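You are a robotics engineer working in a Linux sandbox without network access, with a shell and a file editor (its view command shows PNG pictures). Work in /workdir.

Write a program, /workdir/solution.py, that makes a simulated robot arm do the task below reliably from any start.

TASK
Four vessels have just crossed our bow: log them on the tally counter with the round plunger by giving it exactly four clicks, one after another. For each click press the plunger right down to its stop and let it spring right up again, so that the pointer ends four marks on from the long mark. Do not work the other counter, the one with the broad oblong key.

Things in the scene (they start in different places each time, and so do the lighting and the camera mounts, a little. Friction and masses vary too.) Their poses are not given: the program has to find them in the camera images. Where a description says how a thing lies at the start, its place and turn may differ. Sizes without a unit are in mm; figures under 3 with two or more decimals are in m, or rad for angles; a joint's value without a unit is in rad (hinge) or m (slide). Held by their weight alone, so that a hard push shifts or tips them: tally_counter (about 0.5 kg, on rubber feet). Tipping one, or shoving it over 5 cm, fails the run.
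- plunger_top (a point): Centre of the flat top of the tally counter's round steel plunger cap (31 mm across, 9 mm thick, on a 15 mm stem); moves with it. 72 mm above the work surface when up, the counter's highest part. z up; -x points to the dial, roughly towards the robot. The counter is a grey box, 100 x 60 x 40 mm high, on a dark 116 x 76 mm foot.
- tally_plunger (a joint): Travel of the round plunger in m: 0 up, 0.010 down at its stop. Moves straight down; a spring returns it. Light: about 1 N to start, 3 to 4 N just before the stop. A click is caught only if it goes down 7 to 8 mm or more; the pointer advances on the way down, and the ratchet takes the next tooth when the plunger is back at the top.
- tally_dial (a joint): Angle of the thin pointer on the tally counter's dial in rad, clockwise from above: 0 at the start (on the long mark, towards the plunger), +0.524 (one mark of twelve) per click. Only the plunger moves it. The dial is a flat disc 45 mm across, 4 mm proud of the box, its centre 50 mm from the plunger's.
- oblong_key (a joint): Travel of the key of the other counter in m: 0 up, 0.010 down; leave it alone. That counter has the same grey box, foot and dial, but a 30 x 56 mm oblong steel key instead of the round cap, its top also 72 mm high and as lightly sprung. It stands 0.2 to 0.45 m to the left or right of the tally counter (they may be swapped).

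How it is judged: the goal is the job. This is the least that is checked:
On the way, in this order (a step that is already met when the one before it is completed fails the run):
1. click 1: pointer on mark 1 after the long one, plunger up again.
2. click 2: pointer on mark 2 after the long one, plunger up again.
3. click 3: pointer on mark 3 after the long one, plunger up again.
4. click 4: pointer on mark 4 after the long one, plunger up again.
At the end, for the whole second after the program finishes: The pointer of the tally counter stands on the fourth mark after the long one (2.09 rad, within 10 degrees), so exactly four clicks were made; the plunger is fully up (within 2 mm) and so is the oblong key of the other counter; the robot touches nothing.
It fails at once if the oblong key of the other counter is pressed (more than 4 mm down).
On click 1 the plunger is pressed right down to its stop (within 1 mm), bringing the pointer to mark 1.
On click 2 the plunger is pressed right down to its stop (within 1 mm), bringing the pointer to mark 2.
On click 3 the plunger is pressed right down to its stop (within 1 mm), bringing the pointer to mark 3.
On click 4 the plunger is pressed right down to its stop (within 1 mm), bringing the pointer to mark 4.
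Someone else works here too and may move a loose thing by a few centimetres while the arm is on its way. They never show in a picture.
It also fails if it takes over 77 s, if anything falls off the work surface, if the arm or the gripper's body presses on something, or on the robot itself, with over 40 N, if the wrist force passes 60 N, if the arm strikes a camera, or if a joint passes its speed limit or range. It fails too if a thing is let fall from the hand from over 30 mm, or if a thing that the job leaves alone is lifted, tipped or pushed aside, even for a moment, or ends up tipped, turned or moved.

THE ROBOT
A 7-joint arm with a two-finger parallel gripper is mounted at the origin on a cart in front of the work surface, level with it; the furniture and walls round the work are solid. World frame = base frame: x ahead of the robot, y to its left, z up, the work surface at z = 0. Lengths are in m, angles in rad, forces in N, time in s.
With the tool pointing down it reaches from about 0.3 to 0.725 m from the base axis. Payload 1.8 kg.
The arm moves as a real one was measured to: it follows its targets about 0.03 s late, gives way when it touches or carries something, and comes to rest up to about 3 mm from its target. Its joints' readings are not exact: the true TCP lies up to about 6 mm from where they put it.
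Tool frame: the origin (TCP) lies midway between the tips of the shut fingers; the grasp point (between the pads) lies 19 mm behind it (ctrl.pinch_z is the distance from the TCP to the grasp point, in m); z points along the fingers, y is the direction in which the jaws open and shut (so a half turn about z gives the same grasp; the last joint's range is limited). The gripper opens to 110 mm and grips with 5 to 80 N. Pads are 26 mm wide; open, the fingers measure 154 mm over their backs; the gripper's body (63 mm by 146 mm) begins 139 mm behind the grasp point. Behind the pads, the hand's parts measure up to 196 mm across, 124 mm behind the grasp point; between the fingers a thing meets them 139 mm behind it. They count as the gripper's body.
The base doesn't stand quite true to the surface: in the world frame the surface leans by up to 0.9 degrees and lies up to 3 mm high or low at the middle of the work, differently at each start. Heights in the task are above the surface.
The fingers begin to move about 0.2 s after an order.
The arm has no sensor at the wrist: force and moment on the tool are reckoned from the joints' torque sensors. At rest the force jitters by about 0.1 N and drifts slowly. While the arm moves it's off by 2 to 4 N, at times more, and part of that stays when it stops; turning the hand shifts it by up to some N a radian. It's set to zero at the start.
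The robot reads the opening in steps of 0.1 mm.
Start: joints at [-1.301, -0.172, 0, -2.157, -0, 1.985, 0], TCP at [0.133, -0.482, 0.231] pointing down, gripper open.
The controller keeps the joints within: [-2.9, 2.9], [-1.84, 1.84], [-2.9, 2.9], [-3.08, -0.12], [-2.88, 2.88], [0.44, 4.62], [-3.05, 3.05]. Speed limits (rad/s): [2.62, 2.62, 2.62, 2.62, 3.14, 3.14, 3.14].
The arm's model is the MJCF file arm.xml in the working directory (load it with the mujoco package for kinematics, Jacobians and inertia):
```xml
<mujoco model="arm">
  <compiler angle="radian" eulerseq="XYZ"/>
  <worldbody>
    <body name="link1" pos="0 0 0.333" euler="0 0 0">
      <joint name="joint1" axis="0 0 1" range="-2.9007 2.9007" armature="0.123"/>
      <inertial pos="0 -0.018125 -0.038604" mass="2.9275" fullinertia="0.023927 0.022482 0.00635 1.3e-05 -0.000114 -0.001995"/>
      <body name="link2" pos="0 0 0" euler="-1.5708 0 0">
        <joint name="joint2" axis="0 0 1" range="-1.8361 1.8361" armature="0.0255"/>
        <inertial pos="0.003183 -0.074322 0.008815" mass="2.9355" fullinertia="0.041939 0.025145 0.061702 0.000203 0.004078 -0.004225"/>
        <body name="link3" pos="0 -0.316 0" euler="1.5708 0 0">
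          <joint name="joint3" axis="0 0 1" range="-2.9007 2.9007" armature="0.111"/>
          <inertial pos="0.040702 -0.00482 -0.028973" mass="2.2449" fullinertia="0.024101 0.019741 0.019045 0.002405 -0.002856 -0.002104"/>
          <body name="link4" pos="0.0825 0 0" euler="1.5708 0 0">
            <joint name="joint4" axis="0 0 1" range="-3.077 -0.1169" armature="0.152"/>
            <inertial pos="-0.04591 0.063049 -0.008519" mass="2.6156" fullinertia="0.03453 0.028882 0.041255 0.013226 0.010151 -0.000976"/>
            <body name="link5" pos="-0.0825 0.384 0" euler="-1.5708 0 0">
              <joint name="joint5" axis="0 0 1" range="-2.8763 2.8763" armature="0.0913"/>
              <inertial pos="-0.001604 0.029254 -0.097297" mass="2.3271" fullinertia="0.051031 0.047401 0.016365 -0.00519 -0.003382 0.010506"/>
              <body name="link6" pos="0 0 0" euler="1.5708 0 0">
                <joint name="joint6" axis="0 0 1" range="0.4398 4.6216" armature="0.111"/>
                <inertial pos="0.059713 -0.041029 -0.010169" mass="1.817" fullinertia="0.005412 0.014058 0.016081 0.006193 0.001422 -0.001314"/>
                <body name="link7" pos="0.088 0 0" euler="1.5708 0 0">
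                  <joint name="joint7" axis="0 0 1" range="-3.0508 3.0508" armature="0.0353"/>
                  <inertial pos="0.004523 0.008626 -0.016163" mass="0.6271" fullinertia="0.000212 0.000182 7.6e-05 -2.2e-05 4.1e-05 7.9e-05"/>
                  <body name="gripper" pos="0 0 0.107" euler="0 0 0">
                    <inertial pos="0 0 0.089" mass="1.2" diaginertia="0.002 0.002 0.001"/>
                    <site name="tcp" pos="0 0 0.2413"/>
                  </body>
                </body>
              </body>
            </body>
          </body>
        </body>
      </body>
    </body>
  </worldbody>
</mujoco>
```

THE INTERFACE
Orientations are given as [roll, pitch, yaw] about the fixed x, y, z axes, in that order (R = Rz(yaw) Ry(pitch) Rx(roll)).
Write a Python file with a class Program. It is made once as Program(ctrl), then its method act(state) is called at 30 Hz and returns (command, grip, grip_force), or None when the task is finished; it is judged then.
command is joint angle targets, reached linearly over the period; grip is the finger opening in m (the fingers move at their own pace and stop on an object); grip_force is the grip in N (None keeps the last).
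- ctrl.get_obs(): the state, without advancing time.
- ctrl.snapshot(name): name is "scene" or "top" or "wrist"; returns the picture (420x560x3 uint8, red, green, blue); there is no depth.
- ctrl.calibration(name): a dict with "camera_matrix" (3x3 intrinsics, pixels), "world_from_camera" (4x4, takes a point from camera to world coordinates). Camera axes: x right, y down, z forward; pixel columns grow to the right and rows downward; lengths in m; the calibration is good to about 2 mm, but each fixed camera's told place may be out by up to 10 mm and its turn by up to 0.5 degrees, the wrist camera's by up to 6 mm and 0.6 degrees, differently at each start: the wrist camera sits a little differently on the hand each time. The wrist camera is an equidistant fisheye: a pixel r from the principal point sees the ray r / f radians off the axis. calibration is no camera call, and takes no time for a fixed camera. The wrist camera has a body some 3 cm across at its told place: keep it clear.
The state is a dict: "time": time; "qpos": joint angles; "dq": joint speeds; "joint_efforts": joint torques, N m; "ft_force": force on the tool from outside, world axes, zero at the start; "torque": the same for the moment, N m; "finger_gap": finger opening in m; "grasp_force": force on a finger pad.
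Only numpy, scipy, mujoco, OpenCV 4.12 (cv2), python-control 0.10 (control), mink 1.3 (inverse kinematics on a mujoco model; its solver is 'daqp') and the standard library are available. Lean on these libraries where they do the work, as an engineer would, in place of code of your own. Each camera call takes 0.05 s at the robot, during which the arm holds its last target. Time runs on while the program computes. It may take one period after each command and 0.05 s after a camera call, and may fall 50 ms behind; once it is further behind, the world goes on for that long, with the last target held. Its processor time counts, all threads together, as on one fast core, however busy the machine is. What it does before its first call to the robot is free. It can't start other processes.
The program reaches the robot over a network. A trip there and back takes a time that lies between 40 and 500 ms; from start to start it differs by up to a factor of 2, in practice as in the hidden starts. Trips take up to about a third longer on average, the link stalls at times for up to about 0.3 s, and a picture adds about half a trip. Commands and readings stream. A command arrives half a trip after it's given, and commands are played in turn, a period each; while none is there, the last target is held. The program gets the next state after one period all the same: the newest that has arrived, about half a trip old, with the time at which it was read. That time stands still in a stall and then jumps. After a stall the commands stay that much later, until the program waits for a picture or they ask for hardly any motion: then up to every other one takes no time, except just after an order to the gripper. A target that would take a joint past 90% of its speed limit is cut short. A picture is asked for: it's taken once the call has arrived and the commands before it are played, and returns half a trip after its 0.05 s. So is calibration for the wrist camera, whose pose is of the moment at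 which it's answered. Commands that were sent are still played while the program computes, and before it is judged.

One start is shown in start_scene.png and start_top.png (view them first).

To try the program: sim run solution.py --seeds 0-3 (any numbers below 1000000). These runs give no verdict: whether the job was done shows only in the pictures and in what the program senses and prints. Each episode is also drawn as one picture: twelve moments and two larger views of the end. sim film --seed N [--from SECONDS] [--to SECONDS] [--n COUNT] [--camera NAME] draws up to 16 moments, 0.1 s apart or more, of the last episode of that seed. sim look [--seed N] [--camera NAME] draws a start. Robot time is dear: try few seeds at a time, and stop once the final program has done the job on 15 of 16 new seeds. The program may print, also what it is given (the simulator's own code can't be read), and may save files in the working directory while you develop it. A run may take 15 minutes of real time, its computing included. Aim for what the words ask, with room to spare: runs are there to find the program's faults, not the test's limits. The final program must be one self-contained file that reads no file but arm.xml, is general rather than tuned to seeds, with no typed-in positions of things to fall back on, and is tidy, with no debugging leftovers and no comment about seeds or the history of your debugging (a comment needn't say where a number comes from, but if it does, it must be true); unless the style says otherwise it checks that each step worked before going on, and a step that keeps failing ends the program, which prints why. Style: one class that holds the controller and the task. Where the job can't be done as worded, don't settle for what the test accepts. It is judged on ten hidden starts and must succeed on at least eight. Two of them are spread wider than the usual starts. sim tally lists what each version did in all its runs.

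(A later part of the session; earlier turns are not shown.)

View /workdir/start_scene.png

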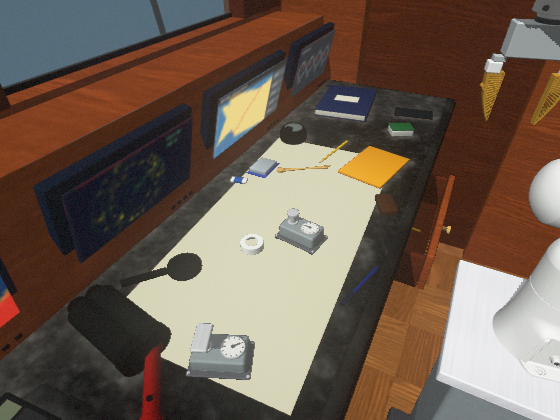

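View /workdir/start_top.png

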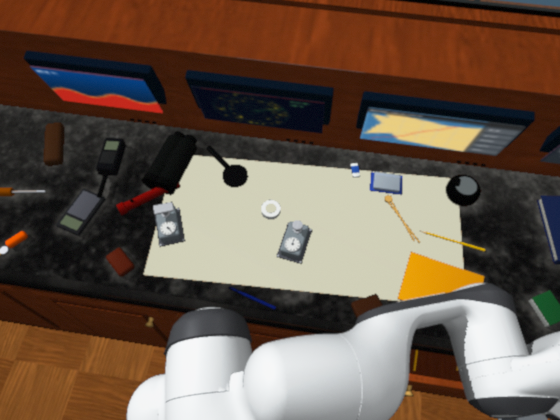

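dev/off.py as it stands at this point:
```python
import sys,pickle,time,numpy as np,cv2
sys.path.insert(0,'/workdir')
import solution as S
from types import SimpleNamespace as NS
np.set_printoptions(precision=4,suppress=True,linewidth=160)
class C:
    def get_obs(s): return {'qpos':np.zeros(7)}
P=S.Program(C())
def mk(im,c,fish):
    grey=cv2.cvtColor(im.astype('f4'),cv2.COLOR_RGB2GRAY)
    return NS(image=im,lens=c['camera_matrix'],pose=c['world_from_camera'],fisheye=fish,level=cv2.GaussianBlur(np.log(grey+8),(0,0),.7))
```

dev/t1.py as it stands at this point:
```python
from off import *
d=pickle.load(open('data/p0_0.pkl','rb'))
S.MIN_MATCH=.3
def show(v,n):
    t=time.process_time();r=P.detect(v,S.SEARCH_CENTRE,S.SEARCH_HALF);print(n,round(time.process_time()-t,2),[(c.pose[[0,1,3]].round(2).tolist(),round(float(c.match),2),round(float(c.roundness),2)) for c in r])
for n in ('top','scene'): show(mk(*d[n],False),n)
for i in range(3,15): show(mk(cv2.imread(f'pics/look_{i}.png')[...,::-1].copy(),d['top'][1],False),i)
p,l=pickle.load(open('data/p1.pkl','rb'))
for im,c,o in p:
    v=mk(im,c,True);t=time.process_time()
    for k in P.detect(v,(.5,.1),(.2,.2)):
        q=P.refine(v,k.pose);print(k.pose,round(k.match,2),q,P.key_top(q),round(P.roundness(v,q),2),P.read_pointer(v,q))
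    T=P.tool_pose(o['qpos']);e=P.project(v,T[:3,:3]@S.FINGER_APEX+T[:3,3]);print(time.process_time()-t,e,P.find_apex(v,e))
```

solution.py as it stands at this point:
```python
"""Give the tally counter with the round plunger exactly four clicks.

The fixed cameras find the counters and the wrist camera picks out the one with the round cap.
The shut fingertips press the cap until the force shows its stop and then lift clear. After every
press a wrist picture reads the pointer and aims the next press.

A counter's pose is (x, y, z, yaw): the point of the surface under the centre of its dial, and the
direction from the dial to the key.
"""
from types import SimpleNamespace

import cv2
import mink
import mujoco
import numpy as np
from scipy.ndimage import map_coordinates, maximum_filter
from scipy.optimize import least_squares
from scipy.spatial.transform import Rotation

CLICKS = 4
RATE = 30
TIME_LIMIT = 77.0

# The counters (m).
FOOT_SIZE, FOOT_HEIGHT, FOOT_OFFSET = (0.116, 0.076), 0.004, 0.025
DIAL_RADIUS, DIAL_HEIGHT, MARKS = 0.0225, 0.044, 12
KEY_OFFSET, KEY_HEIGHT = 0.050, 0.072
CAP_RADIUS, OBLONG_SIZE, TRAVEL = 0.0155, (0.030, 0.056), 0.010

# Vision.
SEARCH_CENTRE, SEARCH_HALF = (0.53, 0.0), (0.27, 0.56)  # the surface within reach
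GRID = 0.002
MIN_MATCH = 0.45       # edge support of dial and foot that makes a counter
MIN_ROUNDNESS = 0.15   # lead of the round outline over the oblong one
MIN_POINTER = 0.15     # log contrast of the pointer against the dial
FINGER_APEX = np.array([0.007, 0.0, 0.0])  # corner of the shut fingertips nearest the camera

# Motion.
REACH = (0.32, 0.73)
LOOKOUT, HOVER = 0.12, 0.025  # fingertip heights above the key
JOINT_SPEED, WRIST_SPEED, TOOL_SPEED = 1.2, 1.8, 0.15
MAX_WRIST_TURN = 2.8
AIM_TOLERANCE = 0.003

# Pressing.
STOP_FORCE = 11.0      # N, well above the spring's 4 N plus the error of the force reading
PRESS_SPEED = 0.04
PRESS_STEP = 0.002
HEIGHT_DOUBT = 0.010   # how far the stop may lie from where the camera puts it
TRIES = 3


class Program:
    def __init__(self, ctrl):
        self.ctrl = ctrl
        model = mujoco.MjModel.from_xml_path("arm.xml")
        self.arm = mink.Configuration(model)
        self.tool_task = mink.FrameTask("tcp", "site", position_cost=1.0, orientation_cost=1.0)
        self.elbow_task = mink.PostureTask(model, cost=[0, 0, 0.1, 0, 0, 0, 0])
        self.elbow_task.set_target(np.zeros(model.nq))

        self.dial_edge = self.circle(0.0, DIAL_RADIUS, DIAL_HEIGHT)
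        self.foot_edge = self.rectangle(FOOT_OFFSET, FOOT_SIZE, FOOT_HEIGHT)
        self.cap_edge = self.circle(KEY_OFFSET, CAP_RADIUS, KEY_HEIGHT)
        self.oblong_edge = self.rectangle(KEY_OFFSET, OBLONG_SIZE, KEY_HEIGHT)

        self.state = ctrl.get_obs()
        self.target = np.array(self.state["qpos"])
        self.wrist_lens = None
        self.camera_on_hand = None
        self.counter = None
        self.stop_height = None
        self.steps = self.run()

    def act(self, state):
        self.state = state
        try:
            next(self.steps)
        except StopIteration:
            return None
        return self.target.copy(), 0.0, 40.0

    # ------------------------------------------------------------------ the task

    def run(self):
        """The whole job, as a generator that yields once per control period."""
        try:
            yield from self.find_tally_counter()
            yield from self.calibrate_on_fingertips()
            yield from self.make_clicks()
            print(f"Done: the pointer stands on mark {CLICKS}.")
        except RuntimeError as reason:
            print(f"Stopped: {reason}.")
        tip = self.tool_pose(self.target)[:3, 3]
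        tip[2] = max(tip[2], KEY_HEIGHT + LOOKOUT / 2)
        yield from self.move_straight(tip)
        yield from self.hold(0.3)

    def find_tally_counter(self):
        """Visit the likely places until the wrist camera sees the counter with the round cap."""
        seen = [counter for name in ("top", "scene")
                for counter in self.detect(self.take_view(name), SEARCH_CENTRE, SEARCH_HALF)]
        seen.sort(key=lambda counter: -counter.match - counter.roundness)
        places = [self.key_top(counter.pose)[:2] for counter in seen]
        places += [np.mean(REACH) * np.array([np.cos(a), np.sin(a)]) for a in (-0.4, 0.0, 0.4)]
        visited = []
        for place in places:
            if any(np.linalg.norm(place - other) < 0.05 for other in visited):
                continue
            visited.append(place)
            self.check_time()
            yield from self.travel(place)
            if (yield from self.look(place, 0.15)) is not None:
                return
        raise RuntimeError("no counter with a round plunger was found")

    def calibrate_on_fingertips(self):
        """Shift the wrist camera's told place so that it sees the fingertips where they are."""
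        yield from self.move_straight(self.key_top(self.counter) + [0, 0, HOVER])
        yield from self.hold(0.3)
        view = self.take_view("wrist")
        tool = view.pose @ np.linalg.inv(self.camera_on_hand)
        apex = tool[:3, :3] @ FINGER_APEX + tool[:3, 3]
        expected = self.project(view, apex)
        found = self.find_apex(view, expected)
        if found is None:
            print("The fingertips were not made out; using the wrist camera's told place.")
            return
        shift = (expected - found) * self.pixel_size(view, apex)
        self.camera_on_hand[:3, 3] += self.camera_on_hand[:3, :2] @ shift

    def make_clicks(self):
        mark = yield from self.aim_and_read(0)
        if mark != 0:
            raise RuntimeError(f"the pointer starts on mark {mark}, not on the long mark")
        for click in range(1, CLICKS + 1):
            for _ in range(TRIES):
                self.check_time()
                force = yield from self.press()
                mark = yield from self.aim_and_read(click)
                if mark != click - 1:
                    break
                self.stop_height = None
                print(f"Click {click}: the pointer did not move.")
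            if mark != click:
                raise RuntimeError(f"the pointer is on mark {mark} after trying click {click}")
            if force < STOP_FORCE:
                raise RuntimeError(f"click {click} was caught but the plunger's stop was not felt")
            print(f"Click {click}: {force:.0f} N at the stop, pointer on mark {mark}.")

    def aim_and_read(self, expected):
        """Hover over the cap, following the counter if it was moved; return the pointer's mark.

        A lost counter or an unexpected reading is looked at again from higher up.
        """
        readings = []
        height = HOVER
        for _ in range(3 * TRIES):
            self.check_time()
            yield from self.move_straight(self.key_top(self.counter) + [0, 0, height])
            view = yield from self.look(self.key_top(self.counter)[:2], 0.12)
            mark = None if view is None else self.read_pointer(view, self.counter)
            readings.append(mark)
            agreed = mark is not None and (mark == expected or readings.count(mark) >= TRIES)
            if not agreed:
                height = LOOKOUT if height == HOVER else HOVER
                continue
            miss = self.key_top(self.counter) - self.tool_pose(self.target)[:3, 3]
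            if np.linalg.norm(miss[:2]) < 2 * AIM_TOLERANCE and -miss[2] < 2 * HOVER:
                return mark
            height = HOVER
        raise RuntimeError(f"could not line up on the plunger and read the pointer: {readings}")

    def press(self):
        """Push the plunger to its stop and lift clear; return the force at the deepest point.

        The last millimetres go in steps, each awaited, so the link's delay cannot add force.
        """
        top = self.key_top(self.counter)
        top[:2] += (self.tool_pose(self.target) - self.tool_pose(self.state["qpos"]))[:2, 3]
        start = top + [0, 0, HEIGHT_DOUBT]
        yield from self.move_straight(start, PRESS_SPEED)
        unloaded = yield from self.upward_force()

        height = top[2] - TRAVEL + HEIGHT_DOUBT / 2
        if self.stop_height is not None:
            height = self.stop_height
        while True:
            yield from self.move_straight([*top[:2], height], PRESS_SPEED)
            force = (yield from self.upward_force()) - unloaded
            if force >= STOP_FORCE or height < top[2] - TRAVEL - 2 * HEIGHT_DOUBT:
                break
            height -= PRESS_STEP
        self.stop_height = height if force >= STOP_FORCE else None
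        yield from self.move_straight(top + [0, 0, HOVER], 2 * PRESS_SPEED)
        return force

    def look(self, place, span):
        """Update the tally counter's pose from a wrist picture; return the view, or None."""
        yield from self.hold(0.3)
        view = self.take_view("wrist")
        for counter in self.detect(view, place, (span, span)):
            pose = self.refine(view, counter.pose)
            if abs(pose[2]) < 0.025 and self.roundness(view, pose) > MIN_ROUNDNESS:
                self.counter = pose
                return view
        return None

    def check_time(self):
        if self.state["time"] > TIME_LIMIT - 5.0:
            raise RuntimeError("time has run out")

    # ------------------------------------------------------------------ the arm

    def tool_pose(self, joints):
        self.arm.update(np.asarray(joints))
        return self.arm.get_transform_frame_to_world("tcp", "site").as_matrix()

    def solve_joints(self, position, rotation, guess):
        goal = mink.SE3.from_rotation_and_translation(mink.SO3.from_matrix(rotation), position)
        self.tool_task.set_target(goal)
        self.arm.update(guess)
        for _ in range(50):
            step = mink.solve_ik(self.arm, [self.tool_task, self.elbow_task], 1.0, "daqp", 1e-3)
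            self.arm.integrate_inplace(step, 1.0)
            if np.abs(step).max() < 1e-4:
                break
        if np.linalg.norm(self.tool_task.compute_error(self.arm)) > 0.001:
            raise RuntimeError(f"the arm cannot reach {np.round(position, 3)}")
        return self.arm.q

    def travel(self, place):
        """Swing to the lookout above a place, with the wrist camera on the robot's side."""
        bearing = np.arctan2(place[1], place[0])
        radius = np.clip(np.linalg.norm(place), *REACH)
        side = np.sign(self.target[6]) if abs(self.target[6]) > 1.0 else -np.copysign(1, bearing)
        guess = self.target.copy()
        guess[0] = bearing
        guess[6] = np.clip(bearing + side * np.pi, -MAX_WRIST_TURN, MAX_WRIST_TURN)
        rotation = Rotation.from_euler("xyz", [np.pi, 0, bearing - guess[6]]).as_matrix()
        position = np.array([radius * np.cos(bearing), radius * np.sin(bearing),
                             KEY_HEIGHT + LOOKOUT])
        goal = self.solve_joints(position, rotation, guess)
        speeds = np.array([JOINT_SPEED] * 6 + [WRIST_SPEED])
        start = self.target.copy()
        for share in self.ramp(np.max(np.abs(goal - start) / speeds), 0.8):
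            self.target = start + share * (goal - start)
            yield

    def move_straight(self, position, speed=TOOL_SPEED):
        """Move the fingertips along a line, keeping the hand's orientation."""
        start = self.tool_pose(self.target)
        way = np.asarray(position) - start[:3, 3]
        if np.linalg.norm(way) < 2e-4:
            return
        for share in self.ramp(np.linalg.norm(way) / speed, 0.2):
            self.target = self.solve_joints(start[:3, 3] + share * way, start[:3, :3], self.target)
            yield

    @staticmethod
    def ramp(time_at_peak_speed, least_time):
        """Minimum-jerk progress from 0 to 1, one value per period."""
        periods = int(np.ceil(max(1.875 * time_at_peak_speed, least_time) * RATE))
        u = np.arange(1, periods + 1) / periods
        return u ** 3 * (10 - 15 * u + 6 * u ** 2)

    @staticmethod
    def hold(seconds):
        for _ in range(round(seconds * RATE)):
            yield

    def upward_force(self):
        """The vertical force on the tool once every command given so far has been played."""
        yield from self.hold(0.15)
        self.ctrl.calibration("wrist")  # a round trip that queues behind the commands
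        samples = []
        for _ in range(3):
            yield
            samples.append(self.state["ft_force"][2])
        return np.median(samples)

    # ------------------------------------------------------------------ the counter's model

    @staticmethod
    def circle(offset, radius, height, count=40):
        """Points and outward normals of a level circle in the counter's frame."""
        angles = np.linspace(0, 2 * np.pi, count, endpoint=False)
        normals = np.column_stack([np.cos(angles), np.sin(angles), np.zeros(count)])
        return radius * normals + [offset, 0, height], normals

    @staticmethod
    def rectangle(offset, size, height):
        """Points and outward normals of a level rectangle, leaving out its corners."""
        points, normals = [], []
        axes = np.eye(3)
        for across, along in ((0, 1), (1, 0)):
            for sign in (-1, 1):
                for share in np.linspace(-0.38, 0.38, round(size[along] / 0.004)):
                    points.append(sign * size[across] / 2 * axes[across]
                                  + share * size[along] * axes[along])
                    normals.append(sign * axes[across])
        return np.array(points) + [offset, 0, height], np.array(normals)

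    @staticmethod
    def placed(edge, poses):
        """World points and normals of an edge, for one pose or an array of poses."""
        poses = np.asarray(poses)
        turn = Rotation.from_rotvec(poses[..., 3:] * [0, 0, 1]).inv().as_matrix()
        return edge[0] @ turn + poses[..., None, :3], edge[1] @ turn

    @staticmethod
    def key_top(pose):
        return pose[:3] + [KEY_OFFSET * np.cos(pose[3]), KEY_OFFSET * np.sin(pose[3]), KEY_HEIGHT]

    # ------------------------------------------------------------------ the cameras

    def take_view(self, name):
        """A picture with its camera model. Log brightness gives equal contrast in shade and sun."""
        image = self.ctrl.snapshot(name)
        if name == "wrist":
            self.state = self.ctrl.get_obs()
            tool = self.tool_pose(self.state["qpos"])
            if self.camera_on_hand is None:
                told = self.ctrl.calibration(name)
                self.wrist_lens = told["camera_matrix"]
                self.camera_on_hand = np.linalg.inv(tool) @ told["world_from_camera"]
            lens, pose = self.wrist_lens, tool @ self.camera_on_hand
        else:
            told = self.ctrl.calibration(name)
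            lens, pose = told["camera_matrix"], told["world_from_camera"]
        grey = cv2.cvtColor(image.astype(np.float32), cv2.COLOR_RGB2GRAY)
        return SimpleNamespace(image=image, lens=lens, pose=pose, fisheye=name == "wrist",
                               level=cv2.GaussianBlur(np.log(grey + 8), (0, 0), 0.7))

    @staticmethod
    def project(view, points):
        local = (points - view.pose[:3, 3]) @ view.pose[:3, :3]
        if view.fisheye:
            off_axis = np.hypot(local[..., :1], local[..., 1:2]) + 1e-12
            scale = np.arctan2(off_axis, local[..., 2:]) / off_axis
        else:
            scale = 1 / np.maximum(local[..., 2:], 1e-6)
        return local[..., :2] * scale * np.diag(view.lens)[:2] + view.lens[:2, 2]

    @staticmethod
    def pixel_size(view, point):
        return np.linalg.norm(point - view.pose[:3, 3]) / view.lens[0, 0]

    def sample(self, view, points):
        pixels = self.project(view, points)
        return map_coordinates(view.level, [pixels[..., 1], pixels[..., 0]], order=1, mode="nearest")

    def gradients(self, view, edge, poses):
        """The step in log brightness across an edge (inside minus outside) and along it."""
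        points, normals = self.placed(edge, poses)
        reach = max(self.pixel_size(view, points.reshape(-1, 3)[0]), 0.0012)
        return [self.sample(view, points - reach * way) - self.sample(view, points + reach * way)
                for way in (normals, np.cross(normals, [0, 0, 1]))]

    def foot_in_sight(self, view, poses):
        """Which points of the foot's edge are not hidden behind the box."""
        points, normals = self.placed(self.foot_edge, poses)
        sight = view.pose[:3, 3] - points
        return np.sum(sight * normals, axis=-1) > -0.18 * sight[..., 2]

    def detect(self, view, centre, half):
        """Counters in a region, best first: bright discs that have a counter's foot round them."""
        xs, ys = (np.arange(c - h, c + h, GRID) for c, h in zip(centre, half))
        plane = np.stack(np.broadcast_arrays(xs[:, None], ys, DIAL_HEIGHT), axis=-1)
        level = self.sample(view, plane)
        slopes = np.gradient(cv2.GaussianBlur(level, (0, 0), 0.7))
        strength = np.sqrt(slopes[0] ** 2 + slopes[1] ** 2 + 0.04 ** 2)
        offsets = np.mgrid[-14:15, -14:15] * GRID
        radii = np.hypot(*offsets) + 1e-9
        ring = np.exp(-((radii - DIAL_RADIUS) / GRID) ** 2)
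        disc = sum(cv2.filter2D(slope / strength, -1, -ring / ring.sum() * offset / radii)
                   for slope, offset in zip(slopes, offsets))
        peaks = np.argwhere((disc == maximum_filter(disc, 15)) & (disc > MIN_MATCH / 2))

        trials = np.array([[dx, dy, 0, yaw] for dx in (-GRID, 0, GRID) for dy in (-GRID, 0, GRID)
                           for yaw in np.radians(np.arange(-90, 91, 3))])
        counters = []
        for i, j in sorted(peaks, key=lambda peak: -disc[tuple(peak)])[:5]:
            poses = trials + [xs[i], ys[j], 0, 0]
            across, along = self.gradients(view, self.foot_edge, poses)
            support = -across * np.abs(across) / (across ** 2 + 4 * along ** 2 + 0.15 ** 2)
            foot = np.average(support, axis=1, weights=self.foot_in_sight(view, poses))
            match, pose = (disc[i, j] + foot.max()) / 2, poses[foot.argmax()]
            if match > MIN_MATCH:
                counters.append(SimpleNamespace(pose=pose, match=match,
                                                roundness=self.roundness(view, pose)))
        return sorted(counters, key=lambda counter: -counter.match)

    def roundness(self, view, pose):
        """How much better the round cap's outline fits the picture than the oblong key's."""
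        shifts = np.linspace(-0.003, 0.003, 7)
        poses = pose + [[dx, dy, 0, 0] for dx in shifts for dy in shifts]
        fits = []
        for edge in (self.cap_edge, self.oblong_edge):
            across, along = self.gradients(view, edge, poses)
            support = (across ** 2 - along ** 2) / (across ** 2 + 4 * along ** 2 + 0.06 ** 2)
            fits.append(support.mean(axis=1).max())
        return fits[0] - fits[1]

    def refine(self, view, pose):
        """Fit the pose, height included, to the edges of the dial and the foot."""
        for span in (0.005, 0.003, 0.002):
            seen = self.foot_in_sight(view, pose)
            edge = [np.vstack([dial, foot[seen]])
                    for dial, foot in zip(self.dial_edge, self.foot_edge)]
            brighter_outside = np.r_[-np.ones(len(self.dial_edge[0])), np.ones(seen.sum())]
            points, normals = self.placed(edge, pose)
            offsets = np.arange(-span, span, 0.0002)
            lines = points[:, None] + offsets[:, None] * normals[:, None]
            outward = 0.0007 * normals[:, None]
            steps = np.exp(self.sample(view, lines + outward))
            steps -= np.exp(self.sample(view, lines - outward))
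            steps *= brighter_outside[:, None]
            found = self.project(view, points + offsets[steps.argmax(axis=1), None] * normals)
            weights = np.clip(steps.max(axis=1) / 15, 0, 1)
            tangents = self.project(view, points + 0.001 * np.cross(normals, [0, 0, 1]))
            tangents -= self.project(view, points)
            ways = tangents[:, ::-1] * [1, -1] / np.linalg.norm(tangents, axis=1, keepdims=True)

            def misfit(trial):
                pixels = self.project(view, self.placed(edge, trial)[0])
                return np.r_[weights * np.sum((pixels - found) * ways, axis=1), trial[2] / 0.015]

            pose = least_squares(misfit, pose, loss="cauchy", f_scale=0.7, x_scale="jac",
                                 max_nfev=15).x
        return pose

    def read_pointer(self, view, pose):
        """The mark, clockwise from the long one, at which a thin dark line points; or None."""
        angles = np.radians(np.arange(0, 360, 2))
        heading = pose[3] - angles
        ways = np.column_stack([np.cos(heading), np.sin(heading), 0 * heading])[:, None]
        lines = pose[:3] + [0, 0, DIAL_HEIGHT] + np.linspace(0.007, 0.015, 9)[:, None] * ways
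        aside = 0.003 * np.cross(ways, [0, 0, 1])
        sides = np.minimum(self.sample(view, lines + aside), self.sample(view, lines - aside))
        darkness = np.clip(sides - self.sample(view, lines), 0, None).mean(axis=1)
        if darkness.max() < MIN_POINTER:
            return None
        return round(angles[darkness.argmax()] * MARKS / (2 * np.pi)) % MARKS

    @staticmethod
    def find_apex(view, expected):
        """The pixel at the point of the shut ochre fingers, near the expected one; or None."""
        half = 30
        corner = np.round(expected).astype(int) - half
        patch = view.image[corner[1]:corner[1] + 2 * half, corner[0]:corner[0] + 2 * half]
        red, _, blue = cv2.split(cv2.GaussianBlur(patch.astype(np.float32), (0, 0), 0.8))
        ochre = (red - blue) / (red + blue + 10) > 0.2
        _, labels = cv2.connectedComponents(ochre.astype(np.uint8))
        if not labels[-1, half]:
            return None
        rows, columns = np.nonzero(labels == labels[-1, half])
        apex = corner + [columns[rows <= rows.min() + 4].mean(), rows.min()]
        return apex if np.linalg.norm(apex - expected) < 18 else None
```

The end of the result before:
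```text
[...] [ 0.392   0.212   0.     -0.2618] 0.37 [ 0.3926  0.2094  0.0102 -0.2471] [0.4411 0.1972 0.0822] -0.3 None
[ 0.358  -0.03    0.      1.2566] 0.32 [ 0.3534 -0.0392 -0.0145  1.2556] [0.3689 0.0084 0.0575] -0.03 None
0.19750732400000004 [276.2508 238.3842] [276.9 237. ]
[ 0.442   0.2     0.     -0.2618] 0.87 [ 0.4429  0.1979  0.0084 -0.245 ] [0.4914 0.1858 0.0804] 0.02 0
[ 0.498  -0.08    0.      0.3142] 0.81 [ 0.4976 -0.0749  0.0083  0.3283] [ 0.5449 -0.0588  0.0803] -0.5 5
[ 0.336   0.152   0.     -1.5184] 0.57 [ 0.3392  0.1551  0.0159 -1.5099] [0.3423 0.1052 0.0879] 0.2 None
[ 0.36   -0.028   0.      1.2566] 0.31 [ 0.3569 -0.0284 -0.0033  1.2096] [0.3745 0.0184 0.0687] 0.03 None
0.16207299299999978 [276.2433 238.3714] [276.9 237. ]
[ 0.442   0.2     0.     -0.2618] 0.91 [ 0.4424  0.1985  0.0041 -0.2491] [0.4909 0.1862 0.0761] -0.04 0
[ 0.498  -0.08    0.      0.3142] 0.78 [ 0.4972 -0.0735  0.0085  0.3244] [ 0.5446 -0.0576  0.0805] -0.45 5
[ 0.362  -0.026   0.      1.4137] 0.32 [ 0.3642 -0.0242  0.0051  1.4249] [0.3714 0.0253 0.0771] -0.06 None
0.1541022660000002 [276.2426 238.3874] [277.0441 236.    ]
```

```bash
cd /workdir; python - <<'E'
s=open('solution.py').read()
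a=s.index('    def roundness('); b=s.index('    def refine(')
s=s[:a]+'''    def roundness(self, view, pose):
        """Edge support for the flanks of the round cap, where the oblong key has a plain top."""
        shifts = np.linspace(-0.003, 0.003, 7)
        poses = pose + [[dx, dy, 0, 0] for dx in shifts for dy in shifts]
        across, along = self.gradients(view, self.cap_flanks, poses)
        support = (across ** 2 - along ** 2) / (across ** 2 + along ** 2 + 0.06 ** 2)
        return support.mean(axis=1).max()

'''+s[b:]
s=s.replace('''        self.cap_edge = self.circle(KEY_OFFSET, CAP_RADIUS, KEY_HEIGHT)
        self.oblong_edge = self.rectangle(KEY_OFFSET, OBLONG_SIZE, KEY_HEIGHT)
''','''        points, normals = self.circle(KEY_OFFSET, CAP_RADIUS, KEY_HEIGHT)
        flanks = np.abs(normals[:, 1]) > 0.55
        self.cap_flanks = points[flanks], normals[flanks]
''')
s=s.replace("CAP_RADIUS, OBLONG_SIZE, TRAVEL = 0.0155, (0.030, 0.056), 0.010","CAP_RADIUS, TRAVEL = 0.0155, 0.010")
s=s.replace("MIN_ROUNDNESS = 0.15   # lead of the round outline over the oblong one","MIN_ROUNDNESS = 0.35   # edge support that makes a key the round cap\nMIN_MARKS = 0.08       # log contrast of the marks against the dial")
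a=s.index('    def read_pointer('); b=s.index('    @staticmethod\n    def find_apex')
s=s[:a]+'''    def spoke_darkness(self, view, pose, angles, radii):
        """How much darker than its two sides the dial is along spokes at clockwise angles."""
        heading = pose[3] - angles
        ways = np.column_stack([np.cos(heading), np.sin(heading), 0 * heading])[:, None]
        lines = pose[:3] + [0, 0, DIAL_HEIGHT] + radii[:, None] * ways
        aside = 0.003 * np.cross(ways, [0, 0, 1])
        sides = np.minimum(self.sample(view, lines + aside), self.sample(view, lines - aside))
        return np.clip(sides - self.sample(view, lines), 0, None).mean(axis=1)

    def marks_contrast(self, view, pose):
        angles = np.linspace(0, 2 * np.pi, MARKS, endpoint=False)
        return np.median(self.spoke_darkness(view, pose, angles, np.linspace(0.017, 0.0195, 4)))

    def read_pointer(self, view, pose):
        """The mark, counted clockwise from the long one, at which the pointer stands; or None."""
        angles = np.radians(np.arange(0, 360, 2))
        darkness = self.spoke_darkness(view, pose, angles, np.linspace(0.007, 0.015, 9))
        if darkness.max() < MIN_POINTER:
            return None
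        return round(angles[darkness.argmax()] * MARKS / (2 * np.pi)) % MARKS

'''+s[b:]
s=s.replace("if abs(pose[2]) < 0.025 and self.roundness(view, pose) > MIN_ROUNDNESS:","if (self.marks_contrast(view, pose) > MIN_MARKS\n                    and self.roundness(view, pose) > MIN_ROUNDNESS):")
open('solution.py','w').write(s)
E
sed -i 's/P.read_pointer(v,q))/P.read_pointer(v,q),round(P.marks_contrast(v,q),3))/' dev/t1.py; python dev/t1.py
cat > dev/mk.py <<'E'
# builds dev/rec.py = solution + recorder
s=open('/workdir/solution.py').read()
s+='''

import pickle, os
_P=Program
class Program(_P):
    def __init__(s,ctrl):
        s.rec=dict(views=[],log=[],ev=[]); super().__init__(ctrl)
    def take_view(s,name):
        v=super().take_view(name); s.rec['views'].append(dict(name=name,im=v.image,K=v.lens,pose=v.pose,t=s.state['time'],q=s.state['qpos'])); return v
    def look(s,place,*a):
        v=yield from super().look(place,*a)
        if v is None: print(f"  t={s.state['time']:.1f} look: none")
        else: print(f"  t={s.state['time']:.1f} look", s.key_top(s.counter).round(4), round(s.counter[3],3),'round %.2f marks %.2f'%(s.roundness(v,s.counter),s.marks_contrast(v,s.counter)),s.read_pointer(v,s.counter))
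        s.rec['views'][-1]['counter']=None if v is None else s.counter
        return v
    def calibrate_on_fingertips(s):
        a=s.camera_on_hand.copy(); yield from super().calibrate_on_fingertips(); print('  cam',a[:3,3].round(4),'shift',(s.camera_on_hand-a)[:3,3].round(4))
    def upward_force(s):
        f=yield from super().upward_force()
        s.rec['ev'].append((s.state['time'],s.tool_pose(s.target)[:3,3],s.tool_pose(s.state['qpos'])[:3,3],s.state['ft_force']))
        return f
    def act(s,st):
        r=super().act(st); s.rec['log'].append((st,s.target.copy()))
        if r is None:
            k=len(os.listdir('/workdir/data')); pickle.dump(s.rec,open(f'/workdir/data/r{k:03d}.pkl','wb')); print('  saved',k)
            print('  ',' '.join(f"[{e[1][2]*1e3:.1f}/{e[2][2]*1e3:.1f}:{e[3][2]:.1f}]" for e in s.rec['ev']))
        return r
'''
open('/workdir/dev/rec.py','w').write(s)
E
```

```text
top 0.12 [([0.44, 0.2, -0.26], 0.89, 0.47), ([0.5, -0.08, 0.31], 0.87, 0.07), ([0.76, -0.54, -0.84], 0.62, -0.08), ([0.47, 0.44, -1.57], 0.58, 0.01), ([0.55, 0.45, -1.52], 0.5, 0.15)]
scene 0.11 [([0.43, 0.19, -0.26], 0.8, 0.42), ([0.48, -0.08, 0.31], 0.71, 0.04), ([0.75, -0.54, -1.26], 0.55, 0.1), ([0.79, -0.16, -1.05], 0.4, 0.2), ([0.74, -0.19, -0.89], 0.31, 0.02)]
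3 0.11 [([0.6, -0.14, -0.37], 0.88, 0.01), ([0.57, 0.14, -0.31], 0.85, 0.54), ([0.47, 0.44, -1.57], 0.57, 0.18), ([0.56, 0.45, -1.47], 0.53, 0.33), ([0.77, 0.18, 0.63], 0.47, 0.3)]
4 0.11 [([0.44, 0.16, -0.52], 0.88, 0.53), ([0.77, -0.53, -0.68], 0.64, 0.02), ([0.48, 0.44, -1.52], 0.57, 0.02), ([0.37, -0.15, 1.05], 0.45, -0.12), ([0.57, 0.45, -1.52], 0.45, 0.13)]
5 0.12 [([0.56, -0.16, 0.16], 0.81, 0.33), ([0.43, 0.17, 0.42], 0.79, 0.01), ([0.43, 0.45, -1.47], 0.6, 0.04), ([0.59, 0.55, -1.1], 0.51, -0.12), ([0.51, 0.47, -1.57], 0.4, 0.14)]
6 0.11 [([0.51, -0.26, -0.37], 0.89, 0.34), ([0.65, 0.08, -0.52], 0.82, 0.05), ([0.78, -0.51, -0.68], 0.65, 0.01), ([0.46, 0.43, -1.47], 0.59, 0.18), ([0.35, -0.2, -0.79], 0.57, 0.14)]
7 0.11 [([0.5, 0.12, 0.1], 0.79, 0.34), ([0.6, -0.17, 0.05], 0.79, 0.03), ([0.77, -0.52, -0.68], 0.6, 0.16), ([0.6, 0.47, -1.57], 0.47, 0.1), ([0.68, 0.54, 1.41], 0.46, -0.12)]
8 0.11 [([0.57, 0.1, -0.16], 0.87, -0.01), ([0.45, 0.47, -1.47], 0.62, -0.01), ([0.77, 0.22, 0.68], 0.48, 0.35), ([0.41, -0.19, -0.52], 0.48, 0.45), ([0.53, 0.49, -1.57], 0.42, 0.01)]
9 0.11 [([0.62, -0.16, 0.05], 0.87, 0.03), ([0.52, 0.2, 0.37], 0.86, 0.38), ([0.44, 0.44, -1.52], 0.59, 0.36), ([0.52, 0.46, -1.47], 0.5, 0.2), ([0.75, -0.54, 0.68], 0.47, 0.37)]
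10 0.11 [([0.53, -0.11, 0.21], 0.89, 0.3), ([0.55, 0.15, 0.31], 0.88, 0.08), ([0.49, 0.43, -1.57], 0.57, -0.07), ([0.78, 0.54, 1.52], 0.56, 0.24), ([0.57, 0.44, -1.52], 0.52, 0.17)]
11 0.11 [([0.48, -0.2, -0.16], 0.87, -0.03), ([0.57, 0.15, 0.05], 0.83, 0.32), ([0.61, -0.54, 0.16], 0.66, 0.03), ([0.6, 0.55, -1.57], 0.46, -0.12), ([0.74, -0.52, -1.47], 0.46, 0.24)]
12 0.12 [([0.55, -0.19, -0.47], 0.91, 0.01), ([0.61, 0.09, -0.58], 0.88, 0.34), ([0.46, 0.44, -1.52], 0.6, 0.03), ([0.54, 0.46, -1.52], 0.53, 0.08), ([0.6, 0.41, 0.1], 0.52, -0.03)]
13 0.12 [([0.61, -0.05, 0.05], 0.83, 0.06), ([0.5, 0.28, 0.05], 0.82, 0.52), ([0.49, 0.45, -1.52], 0.61, 0.06), ([0.76, -0.52, -0.68], 0.52, 0.07), ([0.48, -0.53, -0.31], 0.39, -0.12)]
14 0.11 [([0.55, -0.06, -0.1], 0.84, 0.39), ([0.6, 0.27, -0.31], 0.84, -0.01), ([0.51, 0.45, -1.57], 0.49, -0.13), ([0.59, 0.46, -1.41], 0.36, 0.28), ([0.68, 0.52, 1.57], 0.36, 0.19)]
[ 0.444   0.198   0.     -0.2618] 0.88 [ 0.4432  0.1968  0.0082 -0.2476] [0.4917 0.1845 0.0802] 0.7 0 0.274
[ 0.5    -0.082   0.      0.3142] 0.73 [ 0.4977 -0.0752  0.01    0.3222] [ 0.5451 -0.0593  0.082 ] 0.03 5 0.091
[ 0.338   0.148   0.     -1.5184] 0.54 [ 0.3383  0.1473  0.0043 -1.5166] [0.341  0.0974 0.0763] 0.22 None 0.0
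[ 0.36   -0.03    0.      1.2043] 0.32 [ 0.356  -0.0352 -0.0099  1.167 ] [0.3756 0.0108 0.0621] 0.31 None 0.0
0.1750362139999999 [276.2471 238.3812] None
[ 0.444   0.198   0.     -0.2618] 0.88 [ 0.4432  0.1968  0.0083 -0.2475] [0.4917 0.1845 0.0803] 0.68 0 0.263
[ 0.5    -0.082   0.      0.3142] 0.74 [ 0.4976 -0.0751  0.0101  0.3228] [ 0.5451 -0.0593  0.0821] 0.03 5 0.1
[ 0.392   0.212   0.     -0.2618] 0.37 [ 0.3926  0.2094  0.0102 -0.2471] [0.4411 0.1972 0.0822] 0.46 None 0.0
[ 0.358  -0.03    0.      1.2566] 0.32 [ 0.3534 -0.0392 -0.0145  1.2556] [0.3689 0.0084 0.0575] 0.09 None 0.0
0.17347730399999994 [276.2508 238.3842] [276.9 237. ]
[ 0.442   0.2     0.     -0.2618] 0.87 [ 0.4429  0.1979  0.0084 -0.245 ] [0.4914 0.1858 0.0804] 0.75 0 0.367
[ 0.498  -0.08    0.      0.3142] 0.81 [ 0.4976 -0.0749  0.0083  0.3283] [ 0.5449 -0.0588  0.0803] 0.04 5 0.124
[ 0.336   0.152   0.     -1.5184] 0.57 [ 0.3392  0.1551  0.0159 -1.5099] [0.3423 0.1052 0.0879] 0.46 None 0.0
[ 0.36   -0.028   0.      1.2566] 0.31 [ 0.3569 -0.0284 -0.0033  1.2096] [0.3745 0.0184 0.0687] 0.26 None 0.0
0.16499117200000013 [276.2433 238.3714] [276.9 237. ]
[ 0.442   0.2     0.     -0.2618] 0.91 [ 0.4424  0.1985  0.0041 -0.2491] [0.4909 0.1862 0.0761] 0.7 0 0.26
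[ 0.498  -0.08    0.      0.3142] 0.78 [ 0.4972 -0.0735  0.0085  0.3244] [ 0.5446 -0.0576  0.0805] 0.04 5 0.042
[ 0.362  -0.026   0.      1.4137] 0.32 [ 0.3642 -0.0242  0.0051  1.4249] [0.3714 0.0253 0.0771] 0.21 None 0.0
0.1654092770000002 [276.2426 238.3874] [277.0441 236.    ]
```

```bash
cd /workdir; python dev/mk.py; sim run dev/rec.py --seeds 0
```

```text
seed 0: ran (35.65 s, 0.84 s of it while the program computed)
  peaks (forces smoothed over 0.04 s; joint_speed as a share of its limit): {'wrist_N': 14.39, 'joint_speed': 0.56}
  printed:
      t=4.6 look [0.4917 0.1848 0.0804] -0.245 round 0.77 marks 0.23 0
      cam [ 0.0731  0.0017 -0.2211] shift [-0.0015 -0.0003 -0.0003]
      t=7.6 look [0.4928 0.1862 0.0807] -0.247 round 0.38 marks 0.35 0
      t=17.1 look [0.4927 0.1862 0.0813] -0.248 round 0.43 marks 0.38 1
    Click 1: 14 N at the stop, pointer on mark 1.
      t=22.5 look [0.4928 0.1862 0.0812] -0.247 round 0.42 marks 0.39 2
    Click 2: 14 N at the stop, pointer on mark 2.
      t=27.8 look [0.4927 0.1862 0.0811] -0.246 round 0.45 marks 0.33 3
    Click 3: 13 N at the stop, pointer on mark 3.
      t=33.3 look [0.4928 0.1862 0.081 ] -0.246 round 0.41 marks 0.37 4
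    Click 4: 15 N at the stop, pointer on mark 4.
    Done: the pointer stands on mark 4.
      saved 2
       [90.7/90.6:0.3] [75.7/77.0:3.0] [73.7/74.7:3.5] [71.7/73.0:3.1] [69.7/71.1:2.9] [67.7/69.6:5.3] [65.7/69.4:7.5] [63.7/69.1:10.8] [61.7/68.7:14.7] [91.3/91.2:0.7] [61.7/68.8:14.5] [91.2/91.6:0.4] [61.7/68.8:13.7] [91.1/90.4:0.1] [61.7/68.8:14.8]
seed 0 drawn, picture: /workdir/pics/film_3_0.png
1 run
```

View /workdir/pics/film_3_0.png

```bash
cd /workdir; cat > dev/v.py <<'E'
from off import *
# montage of wrist crops with the model drawn on
rows=[]
for k in sys.argv[1:]:
    r=pickle.load(open(f'data/r{int(k):03d}.pkl','rb')); row=[]
    W=[w for w in r['views'] if w['name']=='wrist']
    for w in (W if len(sys.argv)==2 else [W[0],W[2],W[-1]]):
        v=mk(w['im'],dict(camera_matrix=w['K'],world_from_camera=w['pose']),True)
        o=cv2.resize((255*(w['im'][90:270,190:370,::-1]/255.)**.7).astype('u1'),None,fx=2.5,fy=2.5,interpolation=cv2.INTER_CUBIC)
        if w.get('counter') is not None:
            for e in (P.dial_edge,P.foot_edge,P.cap_flanks):
                for u in P.project(v,P.placed(e,w['counter'])[0])[::2]: cv2.circle(o,tuple(((u-[190,90]+.5)*2.5-.5).round().astype(int)),1,(0,0,255),-1)
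        row.append(o)
    rows+=row
while len(rows)%3: rows.append(rows[0]*0)
cv2.imwrite('pics/z.png',np.vstack([np.hstack(rows[i:i+3]) for i in range(0,len(rows),3)]))
E
python dev/v.py 2; cat > dev/f.py <<'E'
from off import *
r=pickle.load(open(f'data/r{int(sys.argv[1]):03d}.pkl','rb'))
for st,q in r['log'][::3]:
    if float(sys.argv[2])<st['time']<float(sys.argv[3]): print(round(st['time'],2),(P.tool_pose(q)[:3,3]*1e3).round(1),(P.tool_pose(st['qpos'])[:3,3]*1e3).round(1),st['ft_force'].round(1),round(st['finger_gap'],4))
E
python dev/f.py 2 17 23
```

View /workdir/pics/z.png

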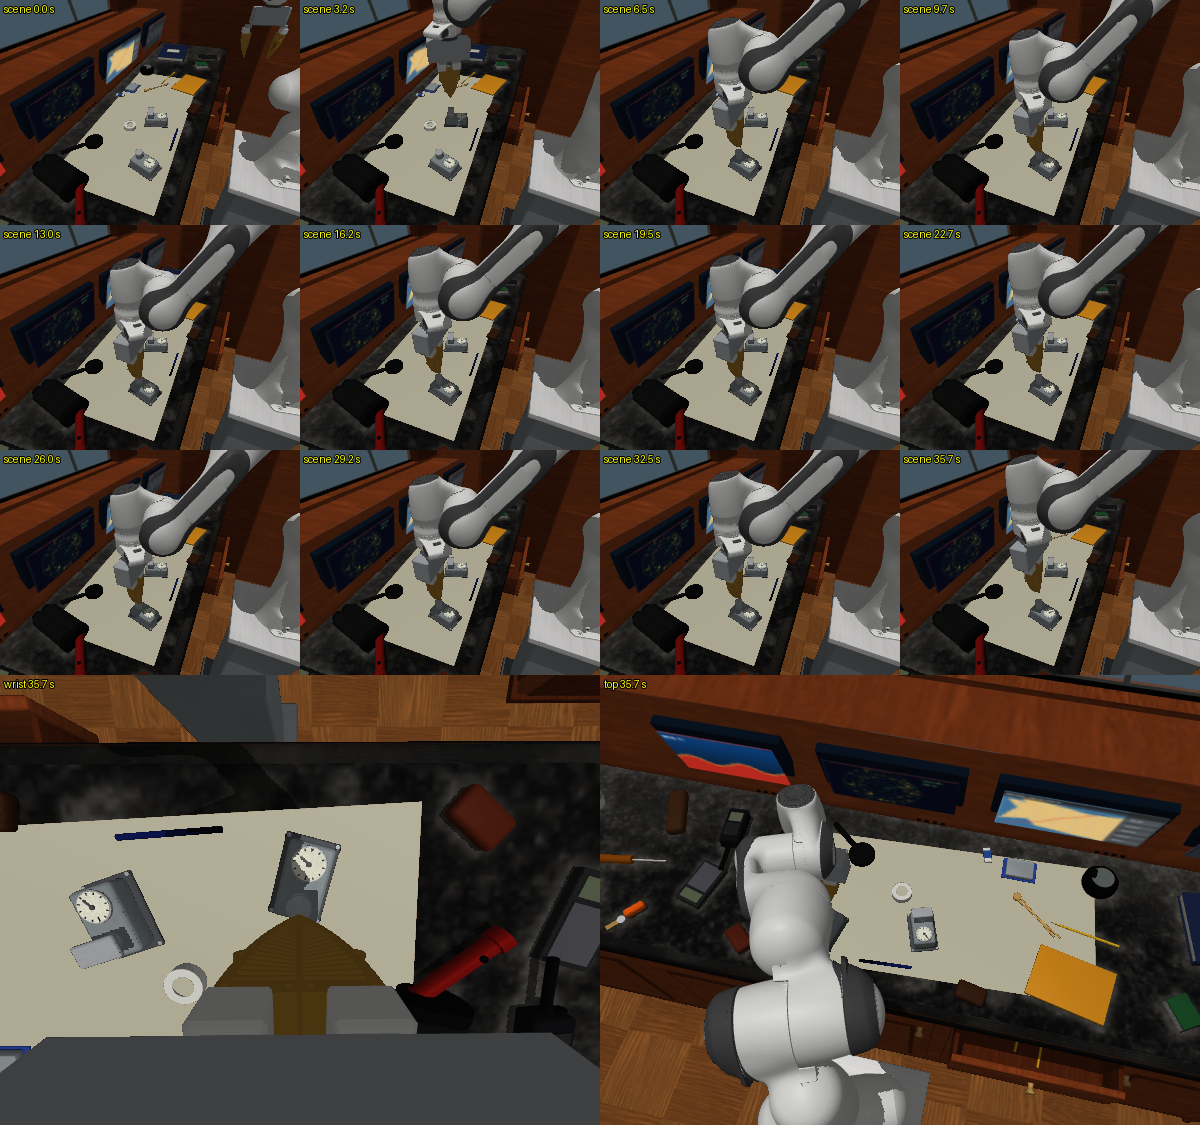

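```text
17.27 [492.8 186.2 105.6] [493.7 185.8 105.2] [ 1.9 -5.2 -1.5] 0.0004
17.39 [492.7 186.2 104.4] [493.7 185.8 105.2] [ 1.9 -5.3 -1.4] 0.0004
17.5 [492.5 186.3 101.6] [493.7 185.8 105.2] [ 1.8 -5.3 -1.5] 0.0004
17.55 [492.3 186.4  97.9] [493.7 185.8 105.2] [ 1.9 -5.3 -1.5] 0.0004
17.68 [492.  186.5  94.3] [493.6 185.8 105.1] [ 1.9 -5.3 -1.3] 0.0004
17.79 [491.9 186.5  92. ] [492.2 185.2 103.5] [ 1.8 -4.5  0.2] 0.0004
17.88 [491.8 186.5  91.3] [491.7 185.1 100.1] [ 2.3 -4.9 -0.3] 0.0004
17.98 [491.8 186.5  91.3] [491.8 185.3  95.8] [ 2.6 -5.9  0.6] 0.0004
18.09 [491.8 186.5  91.3] [491.6 185.5  92. ] [ 3.3 -5.3  1. ] 0.0004
18.44 [491.8 186.5  91.3] [491.7 185.5  91.2] [ 3.3 -5.5  0.7] 0.0004
18.58 [491.8 186.5  91.1] [491.7 185.5  91.2] [ 3.3 -5.5  0.7] 0.0004
18.68 [491.8 186.5  90.2] [491.7 185.5  91.2] [ 3.3 -5.4  0.7] 0.0004
18.75 [491.8 186.5  88.6] [491.7 185.5  91.2] [ 3.2 -5.5  0.6] 0.0004
18.82 [491.8 186.5  86.1] [491.7 185.5  91.2] [ 3.2 -5.5  0.6] 0.0004
18.98 [491.8 186.5  82.9] [491.7 185.5  91.2] [ 3.2 -5.6  0.7] 0.0004
19.07 [491.8 186.5  79.1] [491.5 185.5  90.3] [ 3.5 -5.9  0.8] 0.0004
19.18 [491.8 186.5  75.2] [491.4 185.4  88.2] [ 2.8 -4.7  0.6] 0.0004
19.28 [491.8 186.5  71.4] [491.5 185.5  84.7] [ 2.8 -5.   0.1] 0.0004
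19.32 [491.8 186.5  67.9] [491.4 185.5  83.2] [ 2.1 -5.4  0.1] 0.0004
19.48 [491.8 186.5  65.2] [491.5 185.5  77.7] [ 2.2 -5.4  2.4] 0.0004
19.57 [491.8 186.5  63.2] [491.5 185.5  75. ] [ 3.  -4.9  3.4] 0.0004
19.66 [491.8 186.5  62.2] [491.5 185.6  72. ] [ 2.1 -4.3  4.4] 0.0004
19.76 [491.8 186.5  61.8] [491.8 185.7  69. ] [ 0.1 -6.  12.3] 0.0004
19.87 [491.8 186.5  61.7] [491.7 185.7  69. ] [ 0.1 -6.2 11.7] 0.0004
19.98 [491.8 186.5  61.7] [491.7 185.7  68.9] [-0.1 -6.2 13.7] 0.0004
20.34 [491.8 186.5  61.7] [491.7 185.7  68.8] [-0.3 -6.1 14.5] 0.0004
20.44 [491.8 186.5  62.1] [491.7 185.7  68.8] [-0.2 -6.1 14.5] 0.0004
20.57 [491.8 186.5  63.9] [491.7 185.7  68.8] [-0.3 -6.1 14.5] 0.0004
20.66 [491.8 186.5  67.9] [491.7 185.7  68.8] [-0.2 -6.1 14.5] 0.0004
20.77 [491.8 186.5  74. ] [491.7 185.7  68.8] [-0.2 -6.  14.5] 0.0004
20.87 [491.8 186.5  81.4] [491.8 185.7  68.8] [-0.3 -6.1 13.8] 0.0004
20.98 [491.8 186.5  89.2] [491.8 185.7  69.5] [ 0.2 -5.5  6.2] 0.0004
21.04 [491.8 186.5  96.2] [491.9 185.8  70.3] [ 1.3 -5.5  1.3] 0.0004
21.14 [491.8 186.5 101.7] [492.3 185.9  74.6] [ 2.2 -5.4 -1.4] 0.0004
21.27 [491.8 186.5 104.9] [493.2 186.2  86.1] [ 2.9 -5.5 -0.9] 0.0004
21.37 [491.8 186.5 106.2] [492.9 186.1  94.6] [ 2.3 -5.1  0.2] 0.0004
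21.48 [491.9 186.5 106.3] [492.7 185.9 100.5] [ 2.4 -4.7 -1.5] 0.0004
21.56 [492.5 186.2 106.3] [492.7 185.9 102.9] [ 2.9 -4.9 -2.7] 0.0004
21.66 [492.7 186.2 106.3] [492.7 185.9 104.5] [ 2.8 -4.8 -2.9] 0.0004
21.74 [492.7 186.2 106.3] [492.7 185.9 105.4] [ 3.  -4.7 -2.5] 0.0004
21.87 [492.7 186.2 106.3] [492.7 185.9 105.5] [ 3.  -4.6 -2.4] 0.0004
21.97 [492.7 186.2 106.3] [492.9 185.7 105.7] [ 2.8 -4.5 -2.3] 0.0004
22.65 [492.7 186.2 105.6] [493.  185.7 105.7] [ 2.7 -4.6 -2.2] 0.0004
22.73 [492.7 186.3 103.4] [493.  185.7 105.7] [ 2.7 -4.6 -2.3] 0.0004
22.86 [492.7 186.4 100. ] [493.  185.7 105.7] [ 2.8 -4.4 -2.2] 0.0004
22.96 [492.6 186.5  96.2] [493.  185.7 105.7] [ 2.7 -4.5 -2. ] 0.0004
```

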